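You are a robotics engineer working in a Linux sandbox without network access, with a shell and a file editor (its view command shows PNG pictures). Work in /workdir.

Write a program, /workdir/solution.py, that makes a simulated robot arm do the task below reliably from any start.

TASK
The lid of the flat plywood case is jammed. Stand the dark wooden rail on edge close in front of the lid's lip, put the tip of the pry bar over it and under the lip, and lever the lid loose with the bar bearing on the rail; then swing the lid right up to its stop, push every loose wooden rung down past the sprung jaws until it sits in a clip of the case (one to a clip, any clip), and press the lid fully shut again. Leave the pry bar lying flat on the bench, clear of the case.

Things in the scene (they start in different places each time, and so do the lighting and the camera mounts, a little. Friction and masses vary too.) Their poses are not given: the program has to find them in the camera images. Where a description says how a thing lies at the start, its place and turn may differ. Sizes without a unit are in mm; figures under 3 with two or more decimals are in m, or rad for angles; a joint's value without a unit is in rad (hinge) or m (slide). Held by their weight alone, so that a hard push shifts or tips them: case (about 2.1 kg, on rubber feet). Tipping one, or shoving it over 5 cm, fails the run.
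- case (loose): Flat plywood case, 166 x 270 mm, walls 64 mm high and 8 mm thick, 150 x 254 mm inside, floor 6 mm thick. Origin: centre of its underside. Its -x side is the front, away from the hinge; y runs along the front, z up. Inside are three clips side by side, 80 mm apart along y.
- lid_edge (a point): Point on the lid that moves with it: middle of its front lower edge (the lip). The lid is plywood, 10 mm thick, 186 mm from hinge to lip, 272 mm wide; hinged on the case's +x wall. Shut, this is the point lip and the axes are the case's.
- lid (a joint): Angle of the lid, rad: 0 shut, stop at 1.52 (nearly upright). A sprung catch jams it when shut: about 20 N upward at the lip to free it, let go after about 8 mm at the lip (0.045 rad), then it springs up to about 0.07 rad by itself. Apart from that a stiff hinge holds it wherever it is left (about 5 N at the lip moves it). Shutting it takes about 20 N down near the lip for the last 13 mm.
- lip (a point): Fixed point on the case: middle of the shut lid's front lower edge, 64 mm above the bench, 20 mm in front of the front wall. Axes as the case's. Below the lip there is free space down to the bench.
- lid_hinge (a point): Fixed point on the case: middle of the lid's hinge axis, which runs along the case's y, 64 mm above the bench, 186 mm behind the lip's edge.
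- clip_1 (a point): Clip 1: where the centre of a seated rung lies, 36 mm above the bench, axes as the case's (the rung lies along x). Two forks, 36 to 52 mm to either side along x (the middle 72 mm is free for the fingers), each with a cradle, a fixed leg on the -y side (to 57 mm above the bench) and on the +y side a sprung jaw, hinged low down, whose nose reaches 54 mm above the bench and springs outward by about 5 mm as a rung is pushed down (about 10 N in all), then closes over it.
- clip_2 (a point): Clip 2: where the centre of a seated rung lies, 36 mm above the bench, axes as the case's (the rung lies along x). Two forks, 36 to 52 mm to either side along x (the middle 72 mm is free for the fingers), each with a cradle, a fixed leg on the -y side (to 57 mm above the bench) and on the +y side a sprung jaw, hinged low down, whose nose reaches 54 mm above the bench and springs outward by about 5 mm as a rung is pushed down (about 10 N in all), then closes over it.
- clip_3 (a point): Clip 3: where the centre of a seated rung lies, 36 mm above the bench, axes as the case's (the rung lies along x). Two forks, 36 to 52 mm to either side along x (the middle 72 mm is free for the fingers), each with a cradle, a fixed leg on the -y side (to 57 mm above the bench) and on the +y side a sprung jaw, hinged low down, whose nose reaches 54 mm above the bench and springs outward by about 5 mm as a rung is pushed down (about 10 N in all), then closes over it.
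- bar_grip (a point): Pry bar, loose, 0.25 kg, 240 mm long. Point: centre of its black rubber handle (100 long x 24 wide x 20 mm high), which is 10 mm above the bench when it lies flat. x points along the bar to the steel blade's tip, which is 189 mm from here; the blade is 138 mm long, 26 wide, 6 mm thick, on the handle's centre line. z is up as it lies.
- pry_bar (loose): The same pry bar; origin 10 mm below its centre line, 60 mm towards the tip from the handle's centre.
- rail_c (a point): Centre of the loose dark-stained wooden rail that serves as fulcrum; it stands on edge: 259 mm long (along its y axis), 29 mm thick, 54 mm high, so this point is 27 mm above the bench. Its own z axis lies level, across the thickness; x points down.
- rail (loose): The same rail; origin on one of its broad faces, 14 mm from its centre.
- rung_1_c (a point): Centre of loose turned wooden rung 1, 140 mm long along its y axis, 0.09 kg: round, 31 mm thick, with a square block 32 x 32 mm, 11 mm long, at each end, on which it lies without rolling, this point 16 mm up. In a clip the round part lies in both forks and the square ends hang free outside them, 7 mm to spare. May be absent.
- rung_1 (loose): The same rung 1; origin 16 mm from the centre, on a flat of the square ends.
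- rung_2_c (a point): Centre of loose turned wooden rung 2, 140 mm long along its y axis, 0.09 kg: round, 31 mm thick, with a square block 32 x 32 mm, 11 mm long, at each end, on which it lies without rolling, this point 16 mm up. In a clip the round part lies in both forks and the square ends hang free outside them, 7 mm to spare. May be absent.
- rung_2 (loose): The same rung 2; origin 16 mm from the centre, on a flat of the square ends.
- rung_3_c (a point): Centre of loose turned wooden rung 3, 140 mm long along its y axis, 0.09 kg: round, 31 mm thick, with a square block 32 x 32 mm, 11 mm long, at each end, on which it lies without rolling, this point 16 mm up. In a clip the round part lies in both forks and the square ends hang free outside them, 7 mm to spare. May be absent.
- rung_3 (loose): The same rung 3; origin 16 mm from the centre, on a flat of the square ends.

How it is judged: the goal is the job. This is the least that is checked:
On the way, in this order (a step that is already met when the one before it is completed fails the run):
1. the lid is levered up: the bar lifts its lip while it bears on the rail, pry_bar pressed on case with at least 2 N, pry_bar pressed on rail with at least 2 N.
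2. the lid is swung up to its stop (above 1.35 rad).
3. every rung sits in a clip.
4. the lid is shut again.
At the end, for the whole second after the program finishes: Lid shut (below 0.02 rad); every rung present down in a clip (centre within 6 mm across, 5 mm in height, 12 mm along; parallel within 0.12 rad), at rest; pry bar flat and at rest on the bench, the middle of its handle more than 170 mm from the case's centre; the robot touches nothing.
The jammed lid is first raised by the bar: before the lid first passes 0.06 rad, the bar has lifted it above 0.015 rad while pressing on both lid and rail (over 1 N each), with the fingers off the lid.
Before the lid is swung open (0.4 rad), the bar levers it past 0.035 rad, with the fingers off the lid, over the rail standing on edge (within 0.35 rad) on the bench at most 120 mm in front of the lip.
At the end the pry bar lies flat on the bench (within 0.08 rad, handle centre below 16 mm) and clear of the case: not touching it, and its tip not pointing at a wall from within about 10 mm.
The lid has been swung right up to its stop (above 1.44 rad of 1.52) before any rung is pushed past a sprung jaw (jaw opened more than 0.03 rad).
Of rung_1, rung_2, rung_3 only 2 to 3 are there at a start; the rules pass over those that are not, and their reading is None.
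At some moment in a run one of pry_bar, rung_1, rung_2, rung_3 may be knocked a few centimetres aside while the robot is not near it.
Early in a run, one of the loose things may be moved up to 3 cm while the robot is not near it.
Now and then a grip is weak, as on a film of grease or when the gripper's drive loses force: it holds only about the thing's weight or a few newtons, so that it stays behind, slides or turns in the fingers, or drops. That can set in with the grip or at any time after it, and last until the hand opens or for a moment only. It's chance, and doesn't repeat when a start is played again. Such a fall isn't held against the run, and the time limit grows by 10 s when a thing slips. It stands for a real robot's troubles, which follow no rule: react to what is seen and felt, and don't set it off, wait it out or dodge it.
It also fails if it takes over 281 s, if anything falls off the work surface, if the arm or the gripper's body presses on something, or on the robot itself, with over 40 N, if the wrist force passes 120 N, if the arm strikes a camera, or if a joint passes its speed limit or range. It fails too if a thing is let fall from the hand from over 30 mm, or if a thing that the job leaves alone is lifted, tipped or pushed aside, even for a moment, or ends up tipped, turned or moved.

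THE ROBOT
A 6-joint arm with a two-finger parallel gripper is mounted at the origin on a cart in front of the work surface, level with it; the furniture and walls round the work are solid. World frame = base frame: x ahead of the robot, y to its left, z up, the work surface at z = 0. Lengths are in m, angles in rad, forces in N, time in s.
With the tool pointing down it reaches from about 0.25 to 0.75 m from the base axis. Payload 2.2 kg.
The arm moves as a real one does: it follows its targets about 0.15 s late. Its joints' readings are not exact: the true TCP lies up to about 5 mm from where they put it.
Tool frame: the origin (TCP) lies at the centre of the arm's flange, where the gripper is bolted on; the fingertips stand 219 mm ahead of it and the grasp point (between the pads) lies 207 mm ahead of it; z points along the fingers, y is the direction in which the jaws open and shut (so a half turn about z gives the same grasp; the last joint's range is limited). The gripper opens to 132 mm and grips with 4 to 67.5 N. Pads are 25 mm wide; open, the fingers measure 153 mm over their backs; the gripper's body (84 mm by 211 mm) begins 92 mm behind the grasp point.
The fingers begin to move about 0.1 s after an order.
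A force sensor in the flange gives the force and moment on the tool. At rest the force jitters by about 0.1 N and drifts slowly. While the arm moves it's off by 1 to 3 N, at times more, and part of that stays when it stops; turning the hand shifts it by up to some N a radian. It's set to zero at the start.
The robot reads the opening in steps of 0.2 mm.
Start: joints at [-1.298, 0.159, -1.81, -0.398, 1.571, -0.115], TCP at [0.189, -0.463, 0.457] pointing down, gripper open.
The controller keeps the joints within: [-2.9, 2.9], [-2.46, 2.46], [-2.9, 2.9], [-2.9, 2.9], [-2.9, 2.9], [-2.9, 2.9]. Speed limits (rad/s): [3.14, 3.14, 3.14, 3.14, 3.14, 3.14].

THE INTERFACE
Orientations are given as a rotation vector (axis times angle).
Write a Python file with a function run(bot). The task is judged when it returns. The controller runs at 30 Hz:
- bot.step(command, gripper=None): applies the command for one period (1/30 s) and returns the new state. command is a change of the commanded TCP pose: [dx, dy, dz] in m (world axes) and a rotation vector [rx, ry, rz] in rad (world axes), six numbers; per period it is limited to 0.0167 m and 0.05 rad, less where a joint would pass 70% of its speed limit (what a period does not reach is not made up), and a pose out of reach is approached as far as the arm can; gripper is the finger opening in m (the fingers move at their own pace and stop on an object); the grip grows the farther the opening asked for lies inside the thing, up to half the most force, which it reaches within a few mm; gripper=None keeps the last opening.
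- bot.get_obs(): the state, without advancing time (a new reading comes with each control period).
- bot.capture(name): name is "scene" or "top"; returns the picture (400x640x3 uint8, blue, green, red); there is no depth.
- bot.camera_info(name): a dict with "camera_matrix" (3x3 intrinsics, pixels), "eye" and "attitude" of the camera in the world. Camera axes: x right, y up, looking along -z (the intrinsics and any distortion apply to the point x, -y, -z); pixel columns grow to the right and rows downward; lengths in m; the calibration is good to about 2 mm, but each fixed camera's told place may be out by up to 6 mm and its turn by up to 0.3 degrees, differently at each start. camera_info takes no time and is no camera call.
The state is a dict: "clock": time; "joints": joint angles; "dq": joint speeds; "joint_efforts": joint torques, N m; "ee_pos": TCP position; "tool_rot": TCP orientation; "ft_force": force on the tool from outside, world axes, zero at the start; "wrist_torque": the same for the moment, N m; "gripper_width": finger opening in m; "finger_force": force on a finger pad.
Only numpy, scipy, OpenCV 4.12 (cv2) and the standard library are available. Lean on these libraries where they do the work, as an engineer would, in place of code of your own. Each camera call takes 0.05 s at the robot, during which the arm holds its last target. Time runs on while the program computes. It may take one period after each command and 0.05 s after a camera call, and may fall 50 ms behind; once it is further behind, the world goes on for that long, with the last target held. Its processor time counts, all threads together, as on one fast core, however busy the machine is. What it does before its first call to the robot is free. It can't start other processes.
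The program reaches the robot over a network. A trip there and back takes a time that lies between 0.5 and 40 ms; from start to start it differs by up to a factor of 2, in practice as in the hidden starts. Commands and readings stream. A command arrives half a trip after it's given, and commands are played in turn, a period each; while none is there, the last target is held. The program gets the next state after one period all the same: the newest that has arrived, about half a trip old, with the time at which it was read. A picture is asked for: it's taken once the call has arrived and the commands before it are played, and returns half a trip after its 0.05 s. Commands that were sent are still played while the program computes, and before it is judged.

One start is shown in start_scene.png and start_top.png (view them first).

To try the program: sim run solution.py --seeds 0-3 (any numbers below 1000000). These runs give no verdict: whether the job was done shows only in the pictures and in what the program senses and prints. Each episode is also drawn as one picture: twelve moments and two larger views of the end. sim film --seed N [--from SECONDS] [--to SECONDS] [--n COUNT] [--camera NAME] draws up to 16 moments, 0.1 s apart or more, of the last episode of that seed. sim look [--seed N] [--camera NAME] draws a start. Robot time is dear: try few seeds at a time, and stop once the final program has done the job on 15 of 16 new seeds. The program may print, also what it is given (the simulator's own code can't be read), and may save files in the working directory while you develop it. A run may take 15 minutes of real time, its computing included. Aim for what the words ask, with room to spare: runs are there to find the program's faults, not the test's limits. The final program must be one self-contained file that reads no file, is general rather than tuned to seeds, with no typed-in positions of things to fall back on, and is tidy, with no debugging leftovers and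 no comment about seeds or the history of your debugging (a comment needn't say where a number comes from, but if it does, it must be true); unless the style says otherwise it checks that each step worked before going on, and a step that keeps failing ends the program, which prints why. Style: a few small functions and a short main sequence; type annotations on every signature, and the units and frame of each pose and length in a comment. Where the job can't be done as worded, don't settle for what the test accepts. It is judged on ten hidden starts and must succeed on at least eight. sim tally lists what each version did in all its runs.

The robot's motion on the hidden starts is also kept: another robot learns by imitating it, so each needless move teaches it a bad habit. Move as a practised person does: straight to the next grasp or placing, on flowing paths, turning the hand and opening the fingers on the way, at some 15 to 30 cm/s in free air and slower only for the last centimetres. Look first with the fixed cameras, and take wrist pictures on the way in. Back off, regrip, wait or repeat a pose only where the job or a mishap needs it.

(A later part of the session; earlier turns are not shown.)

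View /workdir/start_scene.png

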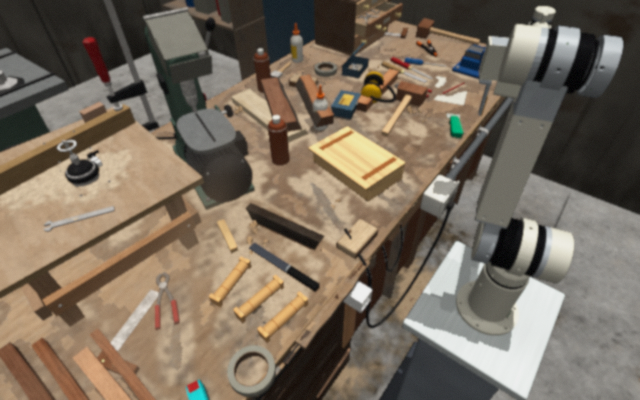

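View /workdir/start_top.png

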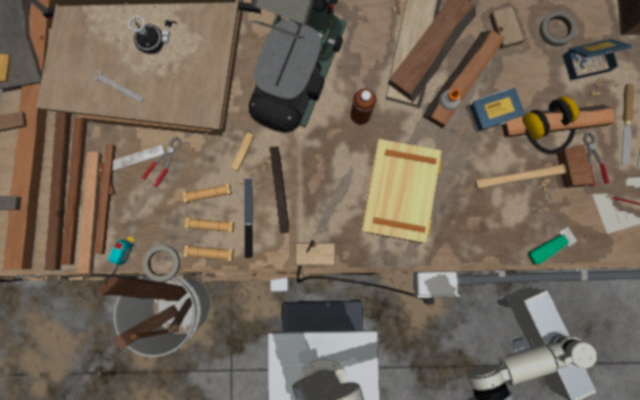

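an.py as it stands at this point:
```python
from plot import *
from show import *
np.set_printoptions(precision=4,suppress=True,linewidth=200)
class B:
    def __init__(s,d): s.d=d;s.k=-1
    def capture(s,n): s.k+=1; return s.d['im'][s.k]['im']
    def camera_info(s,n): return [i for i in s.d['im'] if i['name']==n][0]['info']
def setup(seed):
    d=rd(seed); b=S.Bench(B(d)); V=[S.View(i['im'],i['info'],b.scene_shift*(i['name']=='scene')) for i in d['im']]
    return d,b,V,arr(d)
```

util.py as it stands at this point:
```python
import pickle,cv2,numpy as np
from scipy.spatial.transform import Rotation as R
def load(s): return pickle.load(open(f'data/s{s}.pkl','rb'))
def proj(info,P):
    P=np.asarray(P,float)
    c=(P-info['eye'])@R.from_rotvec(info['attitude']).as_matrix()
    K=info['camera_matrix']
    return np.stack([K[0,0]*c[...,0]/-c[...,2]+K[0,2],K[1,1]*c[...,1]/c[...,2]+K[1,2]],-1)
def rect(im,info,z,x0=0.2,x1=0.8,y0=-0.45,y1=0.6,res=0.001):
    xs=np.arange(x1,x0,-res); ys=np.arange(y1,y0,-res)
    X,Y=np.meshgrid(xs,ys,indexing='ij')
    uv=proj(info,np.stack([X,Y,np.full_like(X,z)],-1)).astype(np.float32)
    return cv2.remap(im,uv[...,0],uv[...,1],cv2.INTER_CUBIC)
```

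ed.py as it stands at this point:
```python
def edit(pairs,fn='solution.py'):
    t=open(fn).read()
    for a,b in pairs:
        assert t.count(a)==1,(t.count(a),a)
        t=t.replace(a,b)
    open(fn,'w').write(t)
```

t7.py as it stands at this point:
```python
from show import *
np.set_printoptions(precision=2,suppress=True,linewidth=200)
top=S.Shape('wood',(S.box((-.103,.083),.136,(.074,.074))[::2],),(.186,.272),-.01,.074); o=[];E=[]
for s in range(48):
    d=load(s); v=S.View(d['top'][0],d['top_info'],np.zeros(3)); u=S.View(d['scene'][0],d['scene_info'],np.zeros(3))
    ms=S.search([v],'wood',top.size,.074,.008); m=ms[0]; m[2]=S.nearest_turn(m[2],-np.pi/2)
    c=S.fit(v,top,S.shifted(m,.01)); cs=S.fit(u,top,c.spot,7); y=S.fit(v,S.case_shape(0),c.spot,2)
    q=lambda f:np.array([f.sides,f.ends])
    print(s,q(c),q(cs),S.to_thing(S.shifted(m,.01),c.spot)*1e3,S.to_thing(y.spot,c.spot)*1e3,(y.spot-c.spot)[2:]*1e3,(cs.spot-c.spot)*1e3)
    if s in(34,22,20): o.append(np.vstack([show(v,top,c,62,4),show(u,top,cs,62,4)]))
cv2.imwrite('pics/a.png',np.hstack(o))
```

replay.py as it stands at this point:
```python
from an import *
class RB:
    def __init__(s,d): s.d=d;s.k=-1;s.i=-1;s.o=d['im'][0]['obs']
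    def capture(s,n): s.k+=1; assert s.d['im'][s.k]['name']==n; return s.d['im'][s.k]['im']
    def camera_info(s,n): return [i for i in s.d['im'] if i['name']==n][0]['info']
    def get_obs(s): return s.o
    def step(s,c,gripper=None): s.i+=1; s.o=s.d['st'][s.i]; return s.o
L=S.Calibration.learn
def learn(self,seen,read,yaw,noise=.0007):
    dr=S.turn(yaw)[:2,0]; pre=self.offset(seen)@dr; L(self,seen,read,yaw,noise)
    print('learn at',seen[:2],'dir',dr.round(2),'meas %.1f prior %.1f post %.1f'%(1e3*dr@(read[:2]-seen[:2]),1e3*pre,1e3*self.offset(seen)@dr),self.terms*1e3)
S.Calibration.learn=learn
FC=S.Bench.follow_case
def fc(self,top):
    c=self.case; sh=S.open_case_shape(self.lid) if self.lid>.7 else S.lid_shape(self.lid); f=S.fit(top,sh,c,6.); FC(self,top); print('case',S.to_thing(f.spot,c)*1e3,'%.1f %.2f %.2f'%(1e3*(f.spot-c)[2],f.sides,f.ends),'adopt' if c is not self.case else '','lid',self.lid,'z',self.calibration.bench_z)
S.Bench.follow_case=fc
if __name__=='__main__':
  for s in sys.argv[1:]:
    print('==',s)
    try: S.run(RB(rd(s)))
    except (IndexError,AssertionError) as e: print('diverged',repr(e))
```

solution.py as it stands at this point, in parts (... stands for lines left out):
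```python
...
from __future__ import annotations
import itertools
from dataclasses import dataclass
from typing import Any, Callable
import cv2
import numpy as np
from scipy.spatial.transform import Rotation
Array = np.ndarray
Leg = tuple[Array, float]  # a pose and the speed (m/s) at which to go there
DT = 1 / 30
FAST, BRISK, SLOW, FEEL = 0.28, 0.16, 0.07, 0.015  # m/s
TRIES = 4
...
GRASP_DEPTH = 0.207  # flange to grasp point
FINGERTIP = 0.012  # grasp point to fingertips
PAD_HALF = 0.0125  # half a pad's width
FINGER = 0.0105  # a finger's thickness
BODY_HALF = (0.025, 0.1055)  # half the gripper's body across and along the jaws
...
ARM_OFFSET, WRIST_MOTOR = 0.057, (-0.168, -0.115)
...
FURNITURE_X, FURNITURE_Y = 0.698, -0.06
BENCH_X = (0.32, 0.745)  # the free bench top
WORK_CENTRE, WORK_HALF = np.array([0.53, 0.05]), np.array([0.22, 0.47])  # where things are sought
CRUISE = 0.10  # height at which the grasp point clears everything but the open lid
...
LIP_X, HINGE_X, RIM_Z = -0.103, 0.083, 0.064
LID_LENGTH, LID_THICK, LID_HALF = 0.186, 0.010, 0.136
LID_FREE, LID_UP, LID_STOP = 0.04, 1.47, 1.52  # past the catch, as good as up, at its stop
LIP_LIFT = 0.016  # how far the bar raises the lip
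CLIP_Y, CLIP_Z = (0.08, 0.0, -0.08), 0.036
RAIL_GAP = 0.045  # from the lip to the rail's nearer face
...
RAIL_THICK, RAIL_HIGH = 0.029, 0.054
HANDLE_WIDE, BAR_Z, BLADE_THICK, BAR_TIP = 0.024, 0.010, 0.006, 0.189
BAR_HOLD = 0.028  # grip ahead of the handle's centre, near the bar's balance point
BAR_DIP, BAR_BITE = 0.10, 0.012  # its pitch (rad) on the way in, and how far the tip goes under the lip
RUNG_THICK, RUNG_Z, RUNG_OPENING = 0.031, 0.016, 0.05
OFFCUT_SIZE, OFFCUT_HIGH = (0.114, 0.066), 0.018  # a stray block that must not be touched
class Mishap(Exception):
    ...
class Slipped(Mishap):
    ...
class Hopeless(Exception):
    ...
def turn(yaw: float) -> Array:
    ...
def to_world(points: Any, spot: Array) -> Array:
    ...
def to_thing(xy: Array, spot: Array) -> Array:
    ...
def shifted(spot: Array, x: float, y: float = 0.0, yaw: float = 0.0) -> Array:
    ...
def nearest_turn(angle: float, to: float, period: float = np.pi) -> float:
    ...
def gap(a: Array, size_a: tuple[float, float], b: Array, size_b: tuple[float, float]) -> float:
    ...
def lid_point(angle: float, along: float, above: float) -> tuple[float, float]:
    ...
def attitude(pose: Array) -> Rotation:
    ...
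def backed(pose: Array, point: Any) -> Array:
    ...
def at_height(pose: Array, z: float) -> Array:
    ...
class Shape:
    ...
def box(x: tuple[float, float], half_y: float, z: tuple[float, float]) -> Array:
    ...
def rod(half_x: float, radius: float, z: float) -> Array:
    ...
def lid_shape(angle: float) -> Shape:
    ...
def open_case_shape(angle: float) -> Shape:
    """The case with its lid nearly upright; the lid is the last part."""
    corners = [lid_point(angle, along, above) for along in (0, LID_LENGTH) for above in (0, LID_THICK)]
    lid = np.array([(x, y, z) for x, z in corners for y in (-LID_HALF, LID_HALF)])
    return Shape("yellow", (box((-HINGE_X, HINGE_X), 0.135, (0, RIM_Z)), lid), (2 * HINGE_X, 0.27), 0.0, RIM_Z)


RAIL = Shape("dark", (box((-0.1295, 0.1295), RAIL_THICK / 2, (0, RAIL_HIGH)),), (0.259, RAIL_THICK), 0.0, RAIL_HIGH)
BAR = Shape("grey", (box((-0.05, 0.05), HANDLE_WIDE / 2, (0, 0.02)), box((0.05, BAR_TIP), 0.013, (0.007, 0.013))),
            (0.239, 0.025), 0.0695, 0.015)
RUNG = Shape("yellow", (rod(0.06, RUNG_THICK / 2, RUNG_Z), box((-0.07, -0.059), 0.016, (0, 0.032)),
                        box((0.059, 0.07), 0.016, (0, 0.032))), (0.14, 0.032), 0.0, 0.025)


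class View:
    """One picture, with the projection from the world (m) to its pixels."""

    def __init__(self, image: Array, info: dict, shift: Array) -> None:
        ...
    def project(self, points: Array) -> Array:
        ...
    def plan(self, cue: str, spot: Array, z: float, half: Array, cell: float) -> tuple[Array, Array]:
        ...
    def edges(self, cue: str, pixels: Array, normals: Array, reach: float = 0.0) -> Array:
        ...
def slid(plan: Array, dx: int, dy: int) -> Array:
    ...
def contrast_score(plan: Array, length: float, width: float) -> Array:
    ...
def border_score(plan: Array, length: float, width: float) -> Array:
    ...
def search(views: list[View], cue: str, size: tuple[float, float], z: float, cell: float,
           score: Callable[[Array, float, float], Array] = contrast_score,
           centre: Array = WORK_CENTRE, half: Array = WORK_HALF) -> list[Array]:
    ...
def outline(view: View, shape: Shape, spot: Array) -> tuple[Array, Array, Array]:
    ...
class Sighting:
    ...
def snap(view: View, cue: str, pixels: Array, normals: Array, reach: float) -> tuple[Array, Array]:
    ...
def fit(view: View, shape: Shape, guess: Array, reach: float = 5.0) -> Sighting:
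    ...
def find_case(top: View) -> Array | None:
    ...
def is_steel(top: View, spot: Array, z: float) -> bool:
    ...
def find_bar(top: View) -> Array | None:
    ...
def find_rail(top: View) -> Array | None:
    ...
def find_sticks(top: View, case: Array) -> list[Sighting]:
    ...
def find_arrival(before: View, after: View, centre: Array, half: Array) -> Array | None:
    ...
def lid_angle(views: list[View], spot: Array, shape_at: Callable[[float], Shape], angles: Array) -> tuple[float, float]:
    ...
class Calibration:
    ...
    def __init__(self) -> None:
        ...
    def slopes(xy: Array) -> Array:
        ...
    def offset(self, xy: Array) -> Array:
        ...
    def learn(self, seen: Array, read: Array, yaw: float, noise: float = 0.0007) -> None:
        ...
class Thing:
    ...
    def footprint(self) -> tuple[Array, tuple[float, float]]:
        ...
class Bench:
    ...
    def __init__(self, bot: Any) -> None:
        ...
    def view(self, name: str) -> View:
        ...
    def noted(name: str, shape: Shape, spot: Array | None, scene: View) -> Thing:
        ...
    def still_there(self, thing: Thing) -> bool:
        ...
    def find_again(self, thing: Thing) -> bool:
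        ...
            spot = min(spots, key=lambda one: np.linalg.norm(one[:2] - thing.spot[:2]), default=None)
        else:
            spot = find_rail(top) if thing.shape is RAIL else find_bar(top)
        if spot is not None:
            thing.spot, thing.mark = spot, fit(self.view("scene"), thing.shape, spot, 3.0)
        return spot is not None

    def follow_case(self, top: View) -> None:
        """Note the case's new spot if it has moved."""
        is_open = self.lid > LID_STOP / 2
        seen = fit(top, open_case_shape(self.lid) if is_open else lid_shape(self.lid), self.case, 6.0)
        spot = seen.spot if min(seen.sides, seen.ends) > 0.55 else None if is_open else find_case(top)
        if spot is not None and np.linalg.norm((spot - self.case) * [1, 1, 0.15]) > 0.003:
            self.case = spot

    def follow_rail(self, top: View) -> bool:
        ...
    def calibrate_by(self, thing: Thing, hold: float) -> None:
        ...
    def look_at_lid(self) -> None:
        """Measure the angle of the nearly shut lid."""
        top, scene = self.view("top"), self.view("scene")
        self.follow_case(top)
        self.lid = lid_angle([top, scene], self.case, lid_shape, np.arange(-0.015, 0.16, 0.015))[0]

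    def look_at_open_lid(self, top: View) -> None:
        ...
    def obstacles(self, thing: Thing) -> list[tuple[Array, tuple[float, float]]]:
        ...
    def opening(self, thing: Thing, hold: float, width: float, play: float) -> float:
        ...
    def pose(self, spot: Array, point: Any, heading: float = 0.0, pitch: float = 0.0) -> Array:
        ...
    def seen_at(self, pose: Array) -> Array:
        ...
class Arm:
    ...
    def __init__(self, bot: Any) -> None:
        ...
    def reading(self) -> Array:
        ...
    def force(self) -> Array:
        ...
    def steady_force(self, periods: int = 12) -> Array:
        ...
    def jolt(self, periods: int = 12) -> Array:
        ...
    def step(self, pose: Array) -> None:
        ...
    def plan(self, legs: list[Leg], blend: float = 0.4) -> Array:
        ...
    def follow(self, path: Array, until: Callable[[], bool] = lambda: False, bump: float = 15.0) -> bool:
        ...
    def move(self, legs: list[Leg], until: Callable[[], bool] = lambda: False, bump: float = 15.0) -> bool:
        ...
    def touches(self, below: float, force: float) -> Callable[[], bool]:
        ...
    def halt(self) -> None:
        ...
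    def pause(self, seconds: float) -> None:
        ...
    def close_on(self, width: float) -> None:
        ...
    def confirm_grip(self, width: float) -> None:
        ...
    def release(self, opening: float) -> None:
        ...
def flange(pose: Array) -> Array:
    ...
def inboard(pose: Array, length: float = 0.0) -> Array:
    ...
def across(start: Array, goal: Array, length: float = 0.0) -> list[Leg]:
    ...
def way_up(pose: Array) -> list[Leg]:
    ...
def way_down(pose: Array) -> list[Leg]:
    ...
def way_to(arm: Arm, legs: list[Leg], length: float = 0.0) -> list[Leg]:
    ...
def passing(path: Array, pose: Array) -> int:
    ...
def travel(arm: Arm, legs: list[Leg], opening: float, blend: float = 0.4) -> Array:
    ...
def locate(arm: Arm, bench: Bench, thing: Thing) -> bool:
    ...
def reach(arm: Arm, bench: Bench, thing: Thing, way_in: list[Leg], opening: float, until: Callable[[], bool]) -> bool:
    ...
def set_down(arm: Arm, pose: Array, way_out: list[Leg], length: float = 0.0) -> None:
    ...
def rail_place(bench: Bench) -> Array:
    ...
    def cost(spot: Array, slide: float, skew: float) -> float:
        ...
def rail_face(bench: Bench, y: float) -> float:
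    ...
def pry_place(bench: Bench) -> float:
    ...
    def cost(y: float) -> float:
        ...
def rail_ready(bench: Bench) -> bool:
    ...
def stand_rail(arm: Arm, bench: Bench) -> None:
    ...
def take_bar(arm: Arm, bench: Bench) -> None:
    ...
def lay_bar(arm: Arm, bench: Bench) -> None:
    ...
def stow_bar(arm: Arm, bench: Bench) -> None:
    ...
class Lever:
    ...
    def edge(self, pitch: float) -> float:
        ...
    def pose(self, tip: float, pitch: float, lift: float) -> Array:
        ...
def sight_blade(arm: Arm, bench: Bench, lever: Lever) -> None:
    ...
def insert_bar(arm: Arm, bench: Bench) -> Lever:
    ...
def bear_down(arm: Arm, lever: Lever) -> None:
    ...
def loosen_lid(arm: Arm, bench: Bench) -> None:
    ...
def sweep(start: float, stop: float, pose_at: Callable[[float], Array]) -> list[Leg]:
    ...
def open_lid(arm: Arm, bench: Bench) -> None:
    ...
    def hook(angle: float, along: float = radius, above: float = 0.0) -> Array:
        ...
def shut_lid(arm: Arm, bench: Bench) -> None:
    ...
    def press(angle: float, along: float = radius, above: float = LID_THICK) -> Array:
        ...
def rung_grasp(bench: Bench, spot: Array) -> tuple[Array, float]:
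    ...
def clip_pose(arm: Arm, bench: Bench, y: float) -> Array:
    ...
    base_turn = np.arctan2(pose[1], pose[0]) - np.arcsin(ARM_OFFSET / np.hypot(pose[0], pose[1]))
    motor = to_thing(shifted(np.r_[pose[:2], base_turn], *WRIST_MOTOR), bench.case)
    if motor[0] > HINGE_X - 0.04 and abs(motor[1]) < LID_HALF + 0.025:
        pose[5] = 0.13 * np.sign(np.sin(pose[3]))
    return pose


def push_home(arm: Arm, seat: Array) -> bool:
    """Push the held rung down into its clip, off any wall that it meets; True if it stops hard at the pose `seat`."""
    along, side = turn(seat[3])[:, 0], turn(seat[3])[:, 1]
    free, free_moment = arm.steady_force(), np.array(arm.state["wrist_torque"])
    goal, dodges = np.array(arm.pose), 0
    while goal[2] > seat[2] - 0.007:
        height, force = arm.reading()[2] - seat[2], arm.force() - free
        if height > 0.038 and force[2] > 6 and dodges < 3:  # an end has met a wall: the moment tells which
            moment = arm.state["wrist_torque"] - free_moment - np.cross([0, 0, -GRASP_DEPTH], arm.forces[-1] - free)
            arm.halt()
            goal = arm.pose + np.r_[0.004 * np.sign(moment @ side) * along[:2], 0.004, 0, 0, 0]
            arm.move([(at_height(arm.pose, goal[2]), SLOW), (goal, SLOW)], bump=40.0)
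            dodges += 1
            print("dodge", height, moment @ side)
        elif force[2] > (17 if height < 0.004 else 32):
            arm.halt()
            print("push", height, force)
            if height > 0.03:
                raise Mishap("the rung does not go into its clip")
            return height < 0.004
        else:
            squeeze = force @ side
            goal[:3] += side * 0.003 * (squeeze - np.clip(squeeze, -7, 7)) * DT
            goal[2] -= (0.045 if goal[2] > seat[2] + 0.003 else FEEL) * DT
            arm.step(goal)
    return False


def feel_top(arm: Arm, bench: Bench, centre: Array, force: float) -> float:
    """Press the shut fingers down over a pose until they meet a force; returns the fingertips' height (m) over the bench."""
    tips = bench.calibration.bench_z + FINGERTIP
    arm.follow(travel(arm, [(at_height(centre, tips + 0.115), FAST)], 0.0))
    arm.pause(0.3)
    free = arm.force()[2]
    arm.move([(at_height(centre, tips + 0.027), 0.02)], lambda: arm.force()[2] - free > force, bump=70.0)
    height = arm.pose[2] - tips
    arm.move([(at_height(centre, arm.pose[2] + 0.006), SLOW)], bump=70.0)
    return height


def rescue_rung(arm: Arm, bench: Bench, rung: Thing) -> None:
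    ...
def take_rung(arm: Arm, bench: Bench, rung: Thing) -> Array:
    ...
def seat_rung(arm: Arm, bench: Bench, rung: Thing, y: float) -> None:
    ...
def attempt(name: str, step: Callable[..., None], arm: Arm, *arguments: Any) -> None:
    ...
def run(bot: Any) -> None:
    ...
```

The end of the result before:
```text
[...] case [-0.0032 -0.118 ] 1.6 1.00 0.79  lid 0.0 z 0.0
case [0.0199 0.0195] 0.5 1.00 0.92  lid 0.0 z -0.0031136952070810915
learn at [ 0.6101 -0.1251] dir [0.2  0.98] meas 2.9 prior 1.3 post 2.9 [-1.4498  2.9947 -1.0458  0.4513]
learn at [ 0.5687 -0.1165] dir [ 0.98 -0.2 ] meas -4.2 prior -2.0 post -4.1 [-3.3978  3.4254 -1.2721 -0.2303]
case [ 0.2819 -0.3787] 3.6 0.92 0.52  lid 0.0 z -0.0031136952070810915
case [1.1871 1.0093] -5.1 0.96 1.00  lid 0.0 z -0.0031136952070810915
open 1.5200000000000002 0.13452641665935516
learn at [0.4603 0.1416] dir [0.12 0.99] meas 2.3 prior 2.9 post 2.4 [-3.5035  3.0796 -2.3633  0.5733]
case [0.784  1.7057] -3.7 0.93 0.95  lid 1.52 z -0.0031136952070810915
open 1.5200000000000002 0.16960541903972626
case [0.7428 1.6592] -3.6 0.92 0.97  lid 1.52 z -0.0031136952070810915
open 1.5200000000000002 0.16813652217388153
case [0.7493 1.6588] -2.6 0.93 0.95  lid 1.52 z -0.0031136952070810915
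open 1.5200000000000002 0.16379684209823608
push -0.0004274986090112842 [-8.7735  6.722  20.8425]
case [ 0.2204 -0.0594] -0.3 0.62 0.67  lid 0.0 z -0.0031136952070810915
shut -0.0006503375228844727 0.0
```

```bash
cd /workdir; cat > seated.py <<'E'
from an import *
o=[]
for s in sys.argv[1:]:
    d,b,V,A=setup(int(s))
    ks=[k for k,i in enumerate(d['im']) if i['name']=='top' and i['obs']['ee_pos'][1]>.2 and i['obs']['clock']>27]
    k=ks[-1]; c=b.case
    X,Y=np.meshgrid(np.arange(-.11,.11,.0006),np.arange(.15,-.15,-.0006)); P=S.to_world(np.c_[X.ravel(),Y.ravel(),np.full(X.size,.044)],c)
    uv=V[k].project(P).astype(np.float32).reshape(*X.shape,2); im=cv2.remap(d['im'][k]['im'],uv,None,cv2.INTER_CUBIC)
    for x in (-.07,.07):
        for y in range(0,500,12): cv2.line(im,(int((x+.11)/.0006),y),(int((x+.11)/.0006),y+3),(255,0,0))
    cv2.putText(im,s,(5,20),0,.7,(0,255,0),2); o.append(im)
while len(o)%4: o.append(o[0]*0)
cv2.imwrite('pics/a.png',np.vstack([np.hstack(o[i:i+4]) for i in range(0,len(o),4)]))
E
python3 seated.py 4 22 23 21
```

View /workdir/pics/a.png

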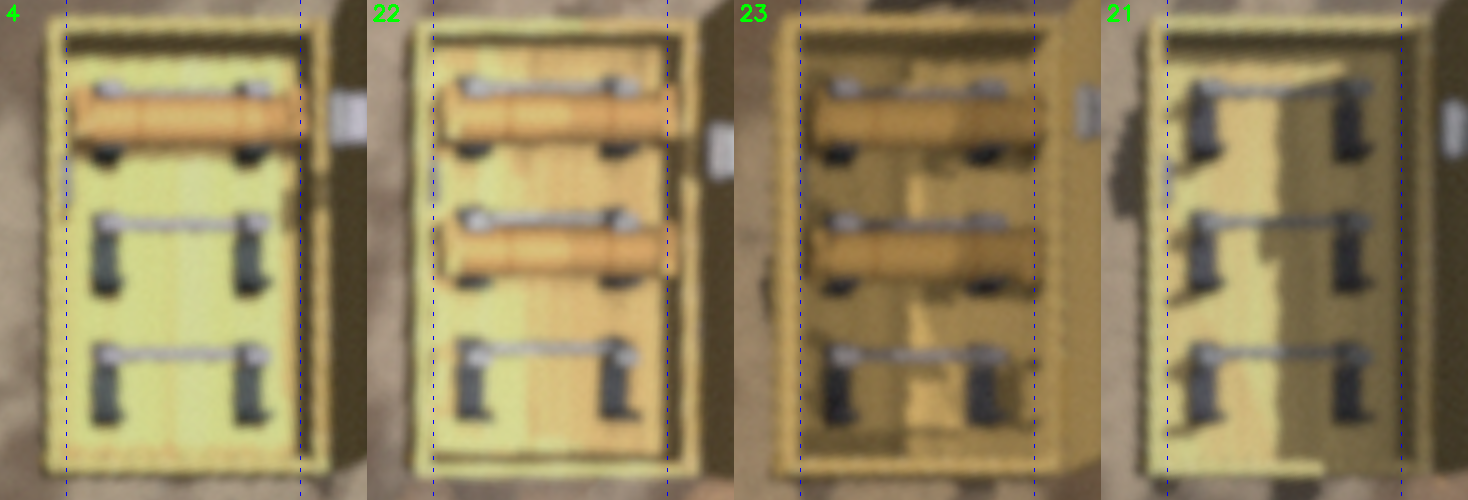

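```bash
cd /workdir; cat > t10.py <<'E'
from util import *
import solution as S
np.set_printoptions(precision=1,suppress=True,linewidth=200); cv2.setNumThreads(1)
class B:
    def __init__(s,d): s.d=d
    def capture(s,n): return s.d[n][0]
    def camera_info(s,n): return s.d[n+'_info']
out=[];prof=[]
for s in range(48):
    d=load(s); b=S.Bench(B(d)); v=b.view('top'); u=b.view('scene')
    row=[]
    for r in b.rungs:
        rr=[]
        for w,im,sp in ((v,d['top'][0],r.spot),(u,d['scene'][0],r.mark.spot)):
            sp=sp.copy(); sp[2]=S.nearest_turn(sp[2],np.pi/2)
            lin=((im.astype(np.float32))/128)**2.2; w.cues['b']=lin[...,0].copy(); w.cues['w']=(lin[...,1]+lin[...,2])/2
            g=lambda c:w.plan(c,sp,.032,np.array([.1,.008]),.0005)[0].mean(0)
            bl,wa,ye=g('b'),g('w'),g('yellow'); x=(np.arange(len(bl))-len(bl)//2)*.5
            for sgn in (1,-1):
                o=(sgn*x>84)&(sgn*x<94); k=wa[o].sum()/bl[o].sum(); f=wa-k*bl
                for ff in (f,ye):
                    gr=-(np.roll(ff,-6)-np.roll(ff,6))*sgn; gr=gr*((sgn*x>60)&(sgn*x<82)); wt=np.clip(gr-.6*gr.max(),0,None); rr.append((wt*x).sum()/wt.sum()*sgn)
        row.append(rr+[(r.mark.spot[1]-r.spot[1])*1e3])
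    out+=row; print(s,np.mean(row,0))
out=np.array(out); print(out.mean(0),out.std(0))
print('len top',(out[:,0]+out[:,2]).mean(),(out[:,0]+out[:,2]).std(),'scene',(out[:,4]+out[:,6]).mean(),(out[:,4]+out[:,6]).std())
E
python3 t10.py
```

```text
0 [68.2 68.5 71.8 74.2 70.5 74.5 69.1 68.5 -5.7]
1 [67.5 68.1 72.  74.7 70.4 72.6 69.6 70.  -5.8]
2 [ 68.   68.5  72.   74.7  71.9  74.3  68.5  68.6 -12.2]
3 [67.7 68.4 71.8 75.  70.9 74.6 68.9 69.  -1.9]
4 [67.4 68.4 71.1 74.8 71.3 75.4 68.6 68.7 -0.5]
5 [67.6 68.5 71.5 74.7 70.5 71.2 69.7 69.7 -1.1]
6 [67.7 68.9 71.7 75.6 71.9 76.  69.4 69.7 -1.6]
7 [67.8 68.1 71.5 74.9 69.9 72.4 68.6 68.1 -6.9]
8 [68.6 69.6 71.4 74.5 72.3 78.2 69.  69.1 -0.9]
9 [67.7 68.4 71.6 74.  71.6 75.7 68.4 67.8 -5.8]
10 [68.  68.4 71.9 73.6 71.4 78.2 68.8 68.7 -2.3]
11 [67.3 68.  71.5 74.7 73.2 75.9 68.8 69.  -2.9]
12 [67.7 68.  71.5 73.6 70.8 75.3 68.4 67.5 -1.3]
13 [67.9 68.3 71.6 74.7 71.1 75.4 69.  68.7 -2. ]
14 [67.6 67.8 71.8 74.1 70.1 74.7 69.3 68.4 -4.9]
15 [68.3 69.3 71.5 74.1 71.2 79.4 67.7 67.6 -8.2]
16 [68.1 68.4 71.6 73.8 70.3 74.3 68.2 67.6 -8.7]
17 [68.1 68.9 71.2 74.4 71.  72.2 69.4 69.8 -2.8]
18 [67.6 67.7 71.9 74.5 69.9 71.2 69.  68.3 -4.7]
19 [67.6 68.  72.2 74.3 70.6 74.4 68.6 68.  -2.6]
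20 [68.7 69.3 73.9 75.4 70.2 71.5 69.7 69.9 -0.4]
21 [68.7 69.1 71.6 73.8 71.5 74.6 69.1 68.8 -4. ]
22 [68.1 69.3 71.3 74.4 71.1 76.6 67.6 68.  -7.8]
23 [68.1 68.  70.9 72.9 75.2 77.1 68.9 68.8 -3.7]
24 [67.8 68.8 71.3 74.5 71.2 73.4 68.5 69.4 -3.2]
25 [67.6 69.6 71.2 74.6 70.9 73.7 68.4 69.1 -4.6]
26 [67.8 68.3 71.5 74.2 70.3 76.3 68.2 67.9 -9.3]
27 [67.7 67.7 71.6 74.1 70.2 74.3 68.6 67.8 -6. ]
28 [67.5 68.3 71.8 74.8 70.  73.8 68.4 68.  -8.2]
29 [67.7 68.  70.9 73.3 71.5 74.4 68.8 68.1  1.2]
30 [68.1 68.3 72.1 72.9 70.  76.5 69.1 67.5  2.3]
31 [68.1 68.6 71.7 73.9 71.2 73.6 68.8 68.3 -2. ]
32 [68.  69.1 71.8 75.  70.8 73.7 69.  68.8 -3.2]
33 [67.9 68.9 72.1 75.4 70.4 73.  68.8 68.4 -4.4]
34 [67.9 68.5 71.4 73.7 72.  77.5 69.1 69.  -0.9]
35 [67.9 68.2 72.1 74.6 70.6 73.3 69.3 69.  -2.5]
36 [67.6 68.2 71.6 74.9 70.6 72.3 68.9 68.8 -4.6]
37 [67.9 68.7 71.4 74.4 71.  75.7 68.7 68.5 -3.1]
38 [68.  69.  71.5 75.1 71.3 75.6 68.7 69.1 -1.6]
39 [68.4 68.8 71.2 73.8 71.4 74.8 68.6 68.2  0.5]
40 [67.4 67.7 71.2 74.5 70.8 72.5 69.1 69.  -2. ]
41 [67.7 67.7 71.8 75.4 70.  70.  70.1 69.4 -0.2]
42 [67.3 67.9 72.1 75.  71.5 75.8 68.5 68.4 -2.7]
43 [68.5 69.5 71.5 74.5 70.8 75.7 69.2 69.2 -6.3]
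44 [67.9 68.4 71.7 75.4 70.7 74.6 69.1 68.9 -0.8]
45 [68.2 68.1 71.  73.9 72.2 72.7 69.4 69.3 -3.8]
46 [68.  69.2 71.  74.7 70.4 73.5 68.  68.5 -6.4]
47 [68.5 69.  71.4 74.9 70.7 72.1 69.2 69.4 -2.3]
[67.9 68.5 71.6 74.4 71.1 74.5 68.8 68.7 -3.6] [0.5 0.7 0.6 0.9 1.1 2.8 0.6 0.8 2.9]
len top 139.49695788598854 0.6880612688565457 scene 139.90026379074573 1.0717112152141217
```

```bash
cd /workdir; python3 - <<'E'
from ed import edit
t=open('solution.py').read()
a=t[t.index('def push_home'):t.index('def feel_top')]
edit([
('''RUNG = Shape("yellow", (rod(0.06, RUNG_THICK / 2, RUNG_Z), box((-0.07, -0.059), 0.016, (0, 0.032)),
                        box((0.059, 0.07), 0.016, (0, 0.032))), (0.14, 0.032), 0.0, 0.025)''',
'''# A rung's end faces lie in shade, so only the top of each square end counts towards its outline.
RUNG = Shape("yellow", (rod(0.06, RUNG_THICK / 2, RUNG_Z), box((-0.07, -0.059), 0.016, (0.022, 0.032)),
                        box((0.059, 0.07), 0.016, (0.022, 0.032))), (0.14, 0.032), 0.0, 0.025)'''),
('''        top, scene = self.view("top"), self.view("scene")
        self.follow_case(top)
        self.lid = lid_angle([top, scene], self.case, lid_shape, np.arange(-0.015, 0.16, 0.015))[0]
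''','''        views, case = [self.view("top"), self.view("scene")], None
        while case is not self.case:  # once more if the case turns out to have moved
            case = self.case
            self.lid = lid_angle(views, case, lid_shape, np.arange(-0.015, 0.16, 0.015))[0]
            self.follow_case(views[0])
'''),
(a,'''def dodge_wall(arm: Arm, goal: Array, way: Array) -> Array:
    """Lift the held rung off a wall and move the pose `goal` along a way (unit vector, world); returns the new one."""
    up = at_height(goal, arm.reading()[2] + 0.005)
    goal = up + np.r_[0.005 * way, 0, 0, 0]
    arm.follow(np.linspace(arm.pose, up, 3)[1:], bump=40.0)
    arm.move([(goal, SLOW)], bump=40.0)
    return goal


def push_home(arm: Arm, seat: Array) -> bool:
    """Push the held rung down into its clip, off any wall that it meets; True if it stops hard at the pose `seat`."""
    along, side = turn(seat[3])[:, 0], turn(seat[3])[:, 1]
    free, free_moment = arm.steady_force(), np.array(arm.state["wrist_torque"])
    goal, dodges = np.array(arm.pose), []
    while goal[2] > seat[2] - 0.014:
        height, force = arm.reading()[2] - seat[2], arm.force() - free
        tipping = (arm.state["wrist_torque"] - free_moment) @ side  # its sign tells which end is being lifted
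        if height > 0.039 and abs(tipping) > 0.2 and force[2] > 2.5 and dodges in ([], [np.sign(tipping)]):
            dodges.append(np.sign(tipping))
            print("dodge", height, tipping, force)
            goal = dodge_wall(arm, goal, dodges[-1] * along)
        elif force[2] > (15 if height < 0.004 else 35) or height < -0.005:
            arm.halt()
            print("push", height, force)
            if height > 0.03:
                raise Mishap("the rung does not go into its clip")
            return abs(height) < 0.004
        else:
            squeeze = force @ side
            goal[:3] += side * 0.003 * (squeeze - np.clip(squeeze, -7, 7)) * DT
            goal[2] -= (0.035 if height > 0.042 else 0.05 if goal[2] > seat[2] + 0.001 else 0.02) * DT
            arm.step(goal)
    return False


'''),
])
t=open('solution.py').read()
t=t.replace('''        while case is not self.case:  # once more if the case turns out to have moved
            case = self.case
            self.lid = lid_angle(views, case, lid_shape, np.arange(-0.015, 0.16, 0.015))[0]
            self.follow_case(views[0])
''','''        self.lid = lid_angle(views, self.case, lid_shape, angles)[0]
        if self.follow_case(views[0]):
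            self.lid = lid_angle(views, self.case, lid_shape, angles)[0]
''').replace('''views, case = [self.view("top"), self.view("scene")], None''','''views, angles = [self.view("top"), self.view("scene")], np.arange(-0.015, 0.16, 0.015)''')
t=t.replace('''    def follow_case(self, top: View) -> None:
        """Note the case's new spot if it has moved."""''','''    def follow_case(self, top: View) -> bool:
        """Note the case's new spot if it has moved, and tell whether it has."""''')
t=t.replace('''        if spot is not None and np.linalg.norm((spot - self.case) * [1, 1, 0.15]) > 0.003:
            self.case = spot
''','''        moved = spot is not None and np.linalg.norm((spot - self.case) * [1, 1, 0.15]) > (0.0035 if self.lid > 0 else 0.0015)
        self.case = spot if moved else self.case
        return moved
''')
open('solution.py','w').write(t)
E
sed -i 's/FC(self,top); print/r=FC(self,top); print/; s/self.calibration.bench_z)$/self.calibration.bench_z); return r/' replay.py
python3 t10.py | tail -2; python3 - <<'E'
from util import *
import solution as S
class B:
    def __init__(s,d): s.d=d
    def capture(s,n): return s.d[n][0]
    def camera_info(s,n): return s.d[n+'_info']
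Q=[];St=[]
for s in range(48):
    b=S.Bench(B(load(s))); v=b.view('top'); u=b.view('scene')
    for r in b.rungs: f=S.fit(v,S.RUNG,r.spot); Q.append([f.sides,f.ends,r.mark.sides,r.mark.ends])
    for p in b.strays: f=S.fit(v,S.RUNG,p); g=S.fit(u,S.RUNG,p,3); St.append([s,f.sides,f.ends,g.sides,g.ends])
Q=np.array(Q);St=np.array(St); print(len(Q),np.sort(Q,0)[:4]); print(St[np.argsort(-St[:,1:].min(1))][:6].round(2))
E
```

```text
4 [70.4 71.4 68.2 71.8 70.  74.  69.9 70.1  3.8]
5 [70.5 71.5 68.6 71.8 69.5 70.3 70.7 70.6  2.6]
Traceback (most recent call last):
  File "/workdir/t10.py", line 10, in <module>
    d=load(s); b=S.Bench(B(d)); v=b.view('top'); u=b.view('scene')
                 ~~~~~~~^^^^^^
  File "/workdir/solution.py", line 477, in __init__
    raise Hopeless(f"{len(self.rungs)} rungs are in sight, not two or three")
solution.Hopeless: 1 rungs are in sight, not two or three
Traceback (most recent call last):
  File "<stdin>", line 9, in <module>
  File "/workdir/solution.py", line 477, in __init__
    raise Hopeless(f"{len(self.rungs)} rungs are in sight, not two or three")
solution.Hopeless: 1 rungs are in sight, not two or three
```

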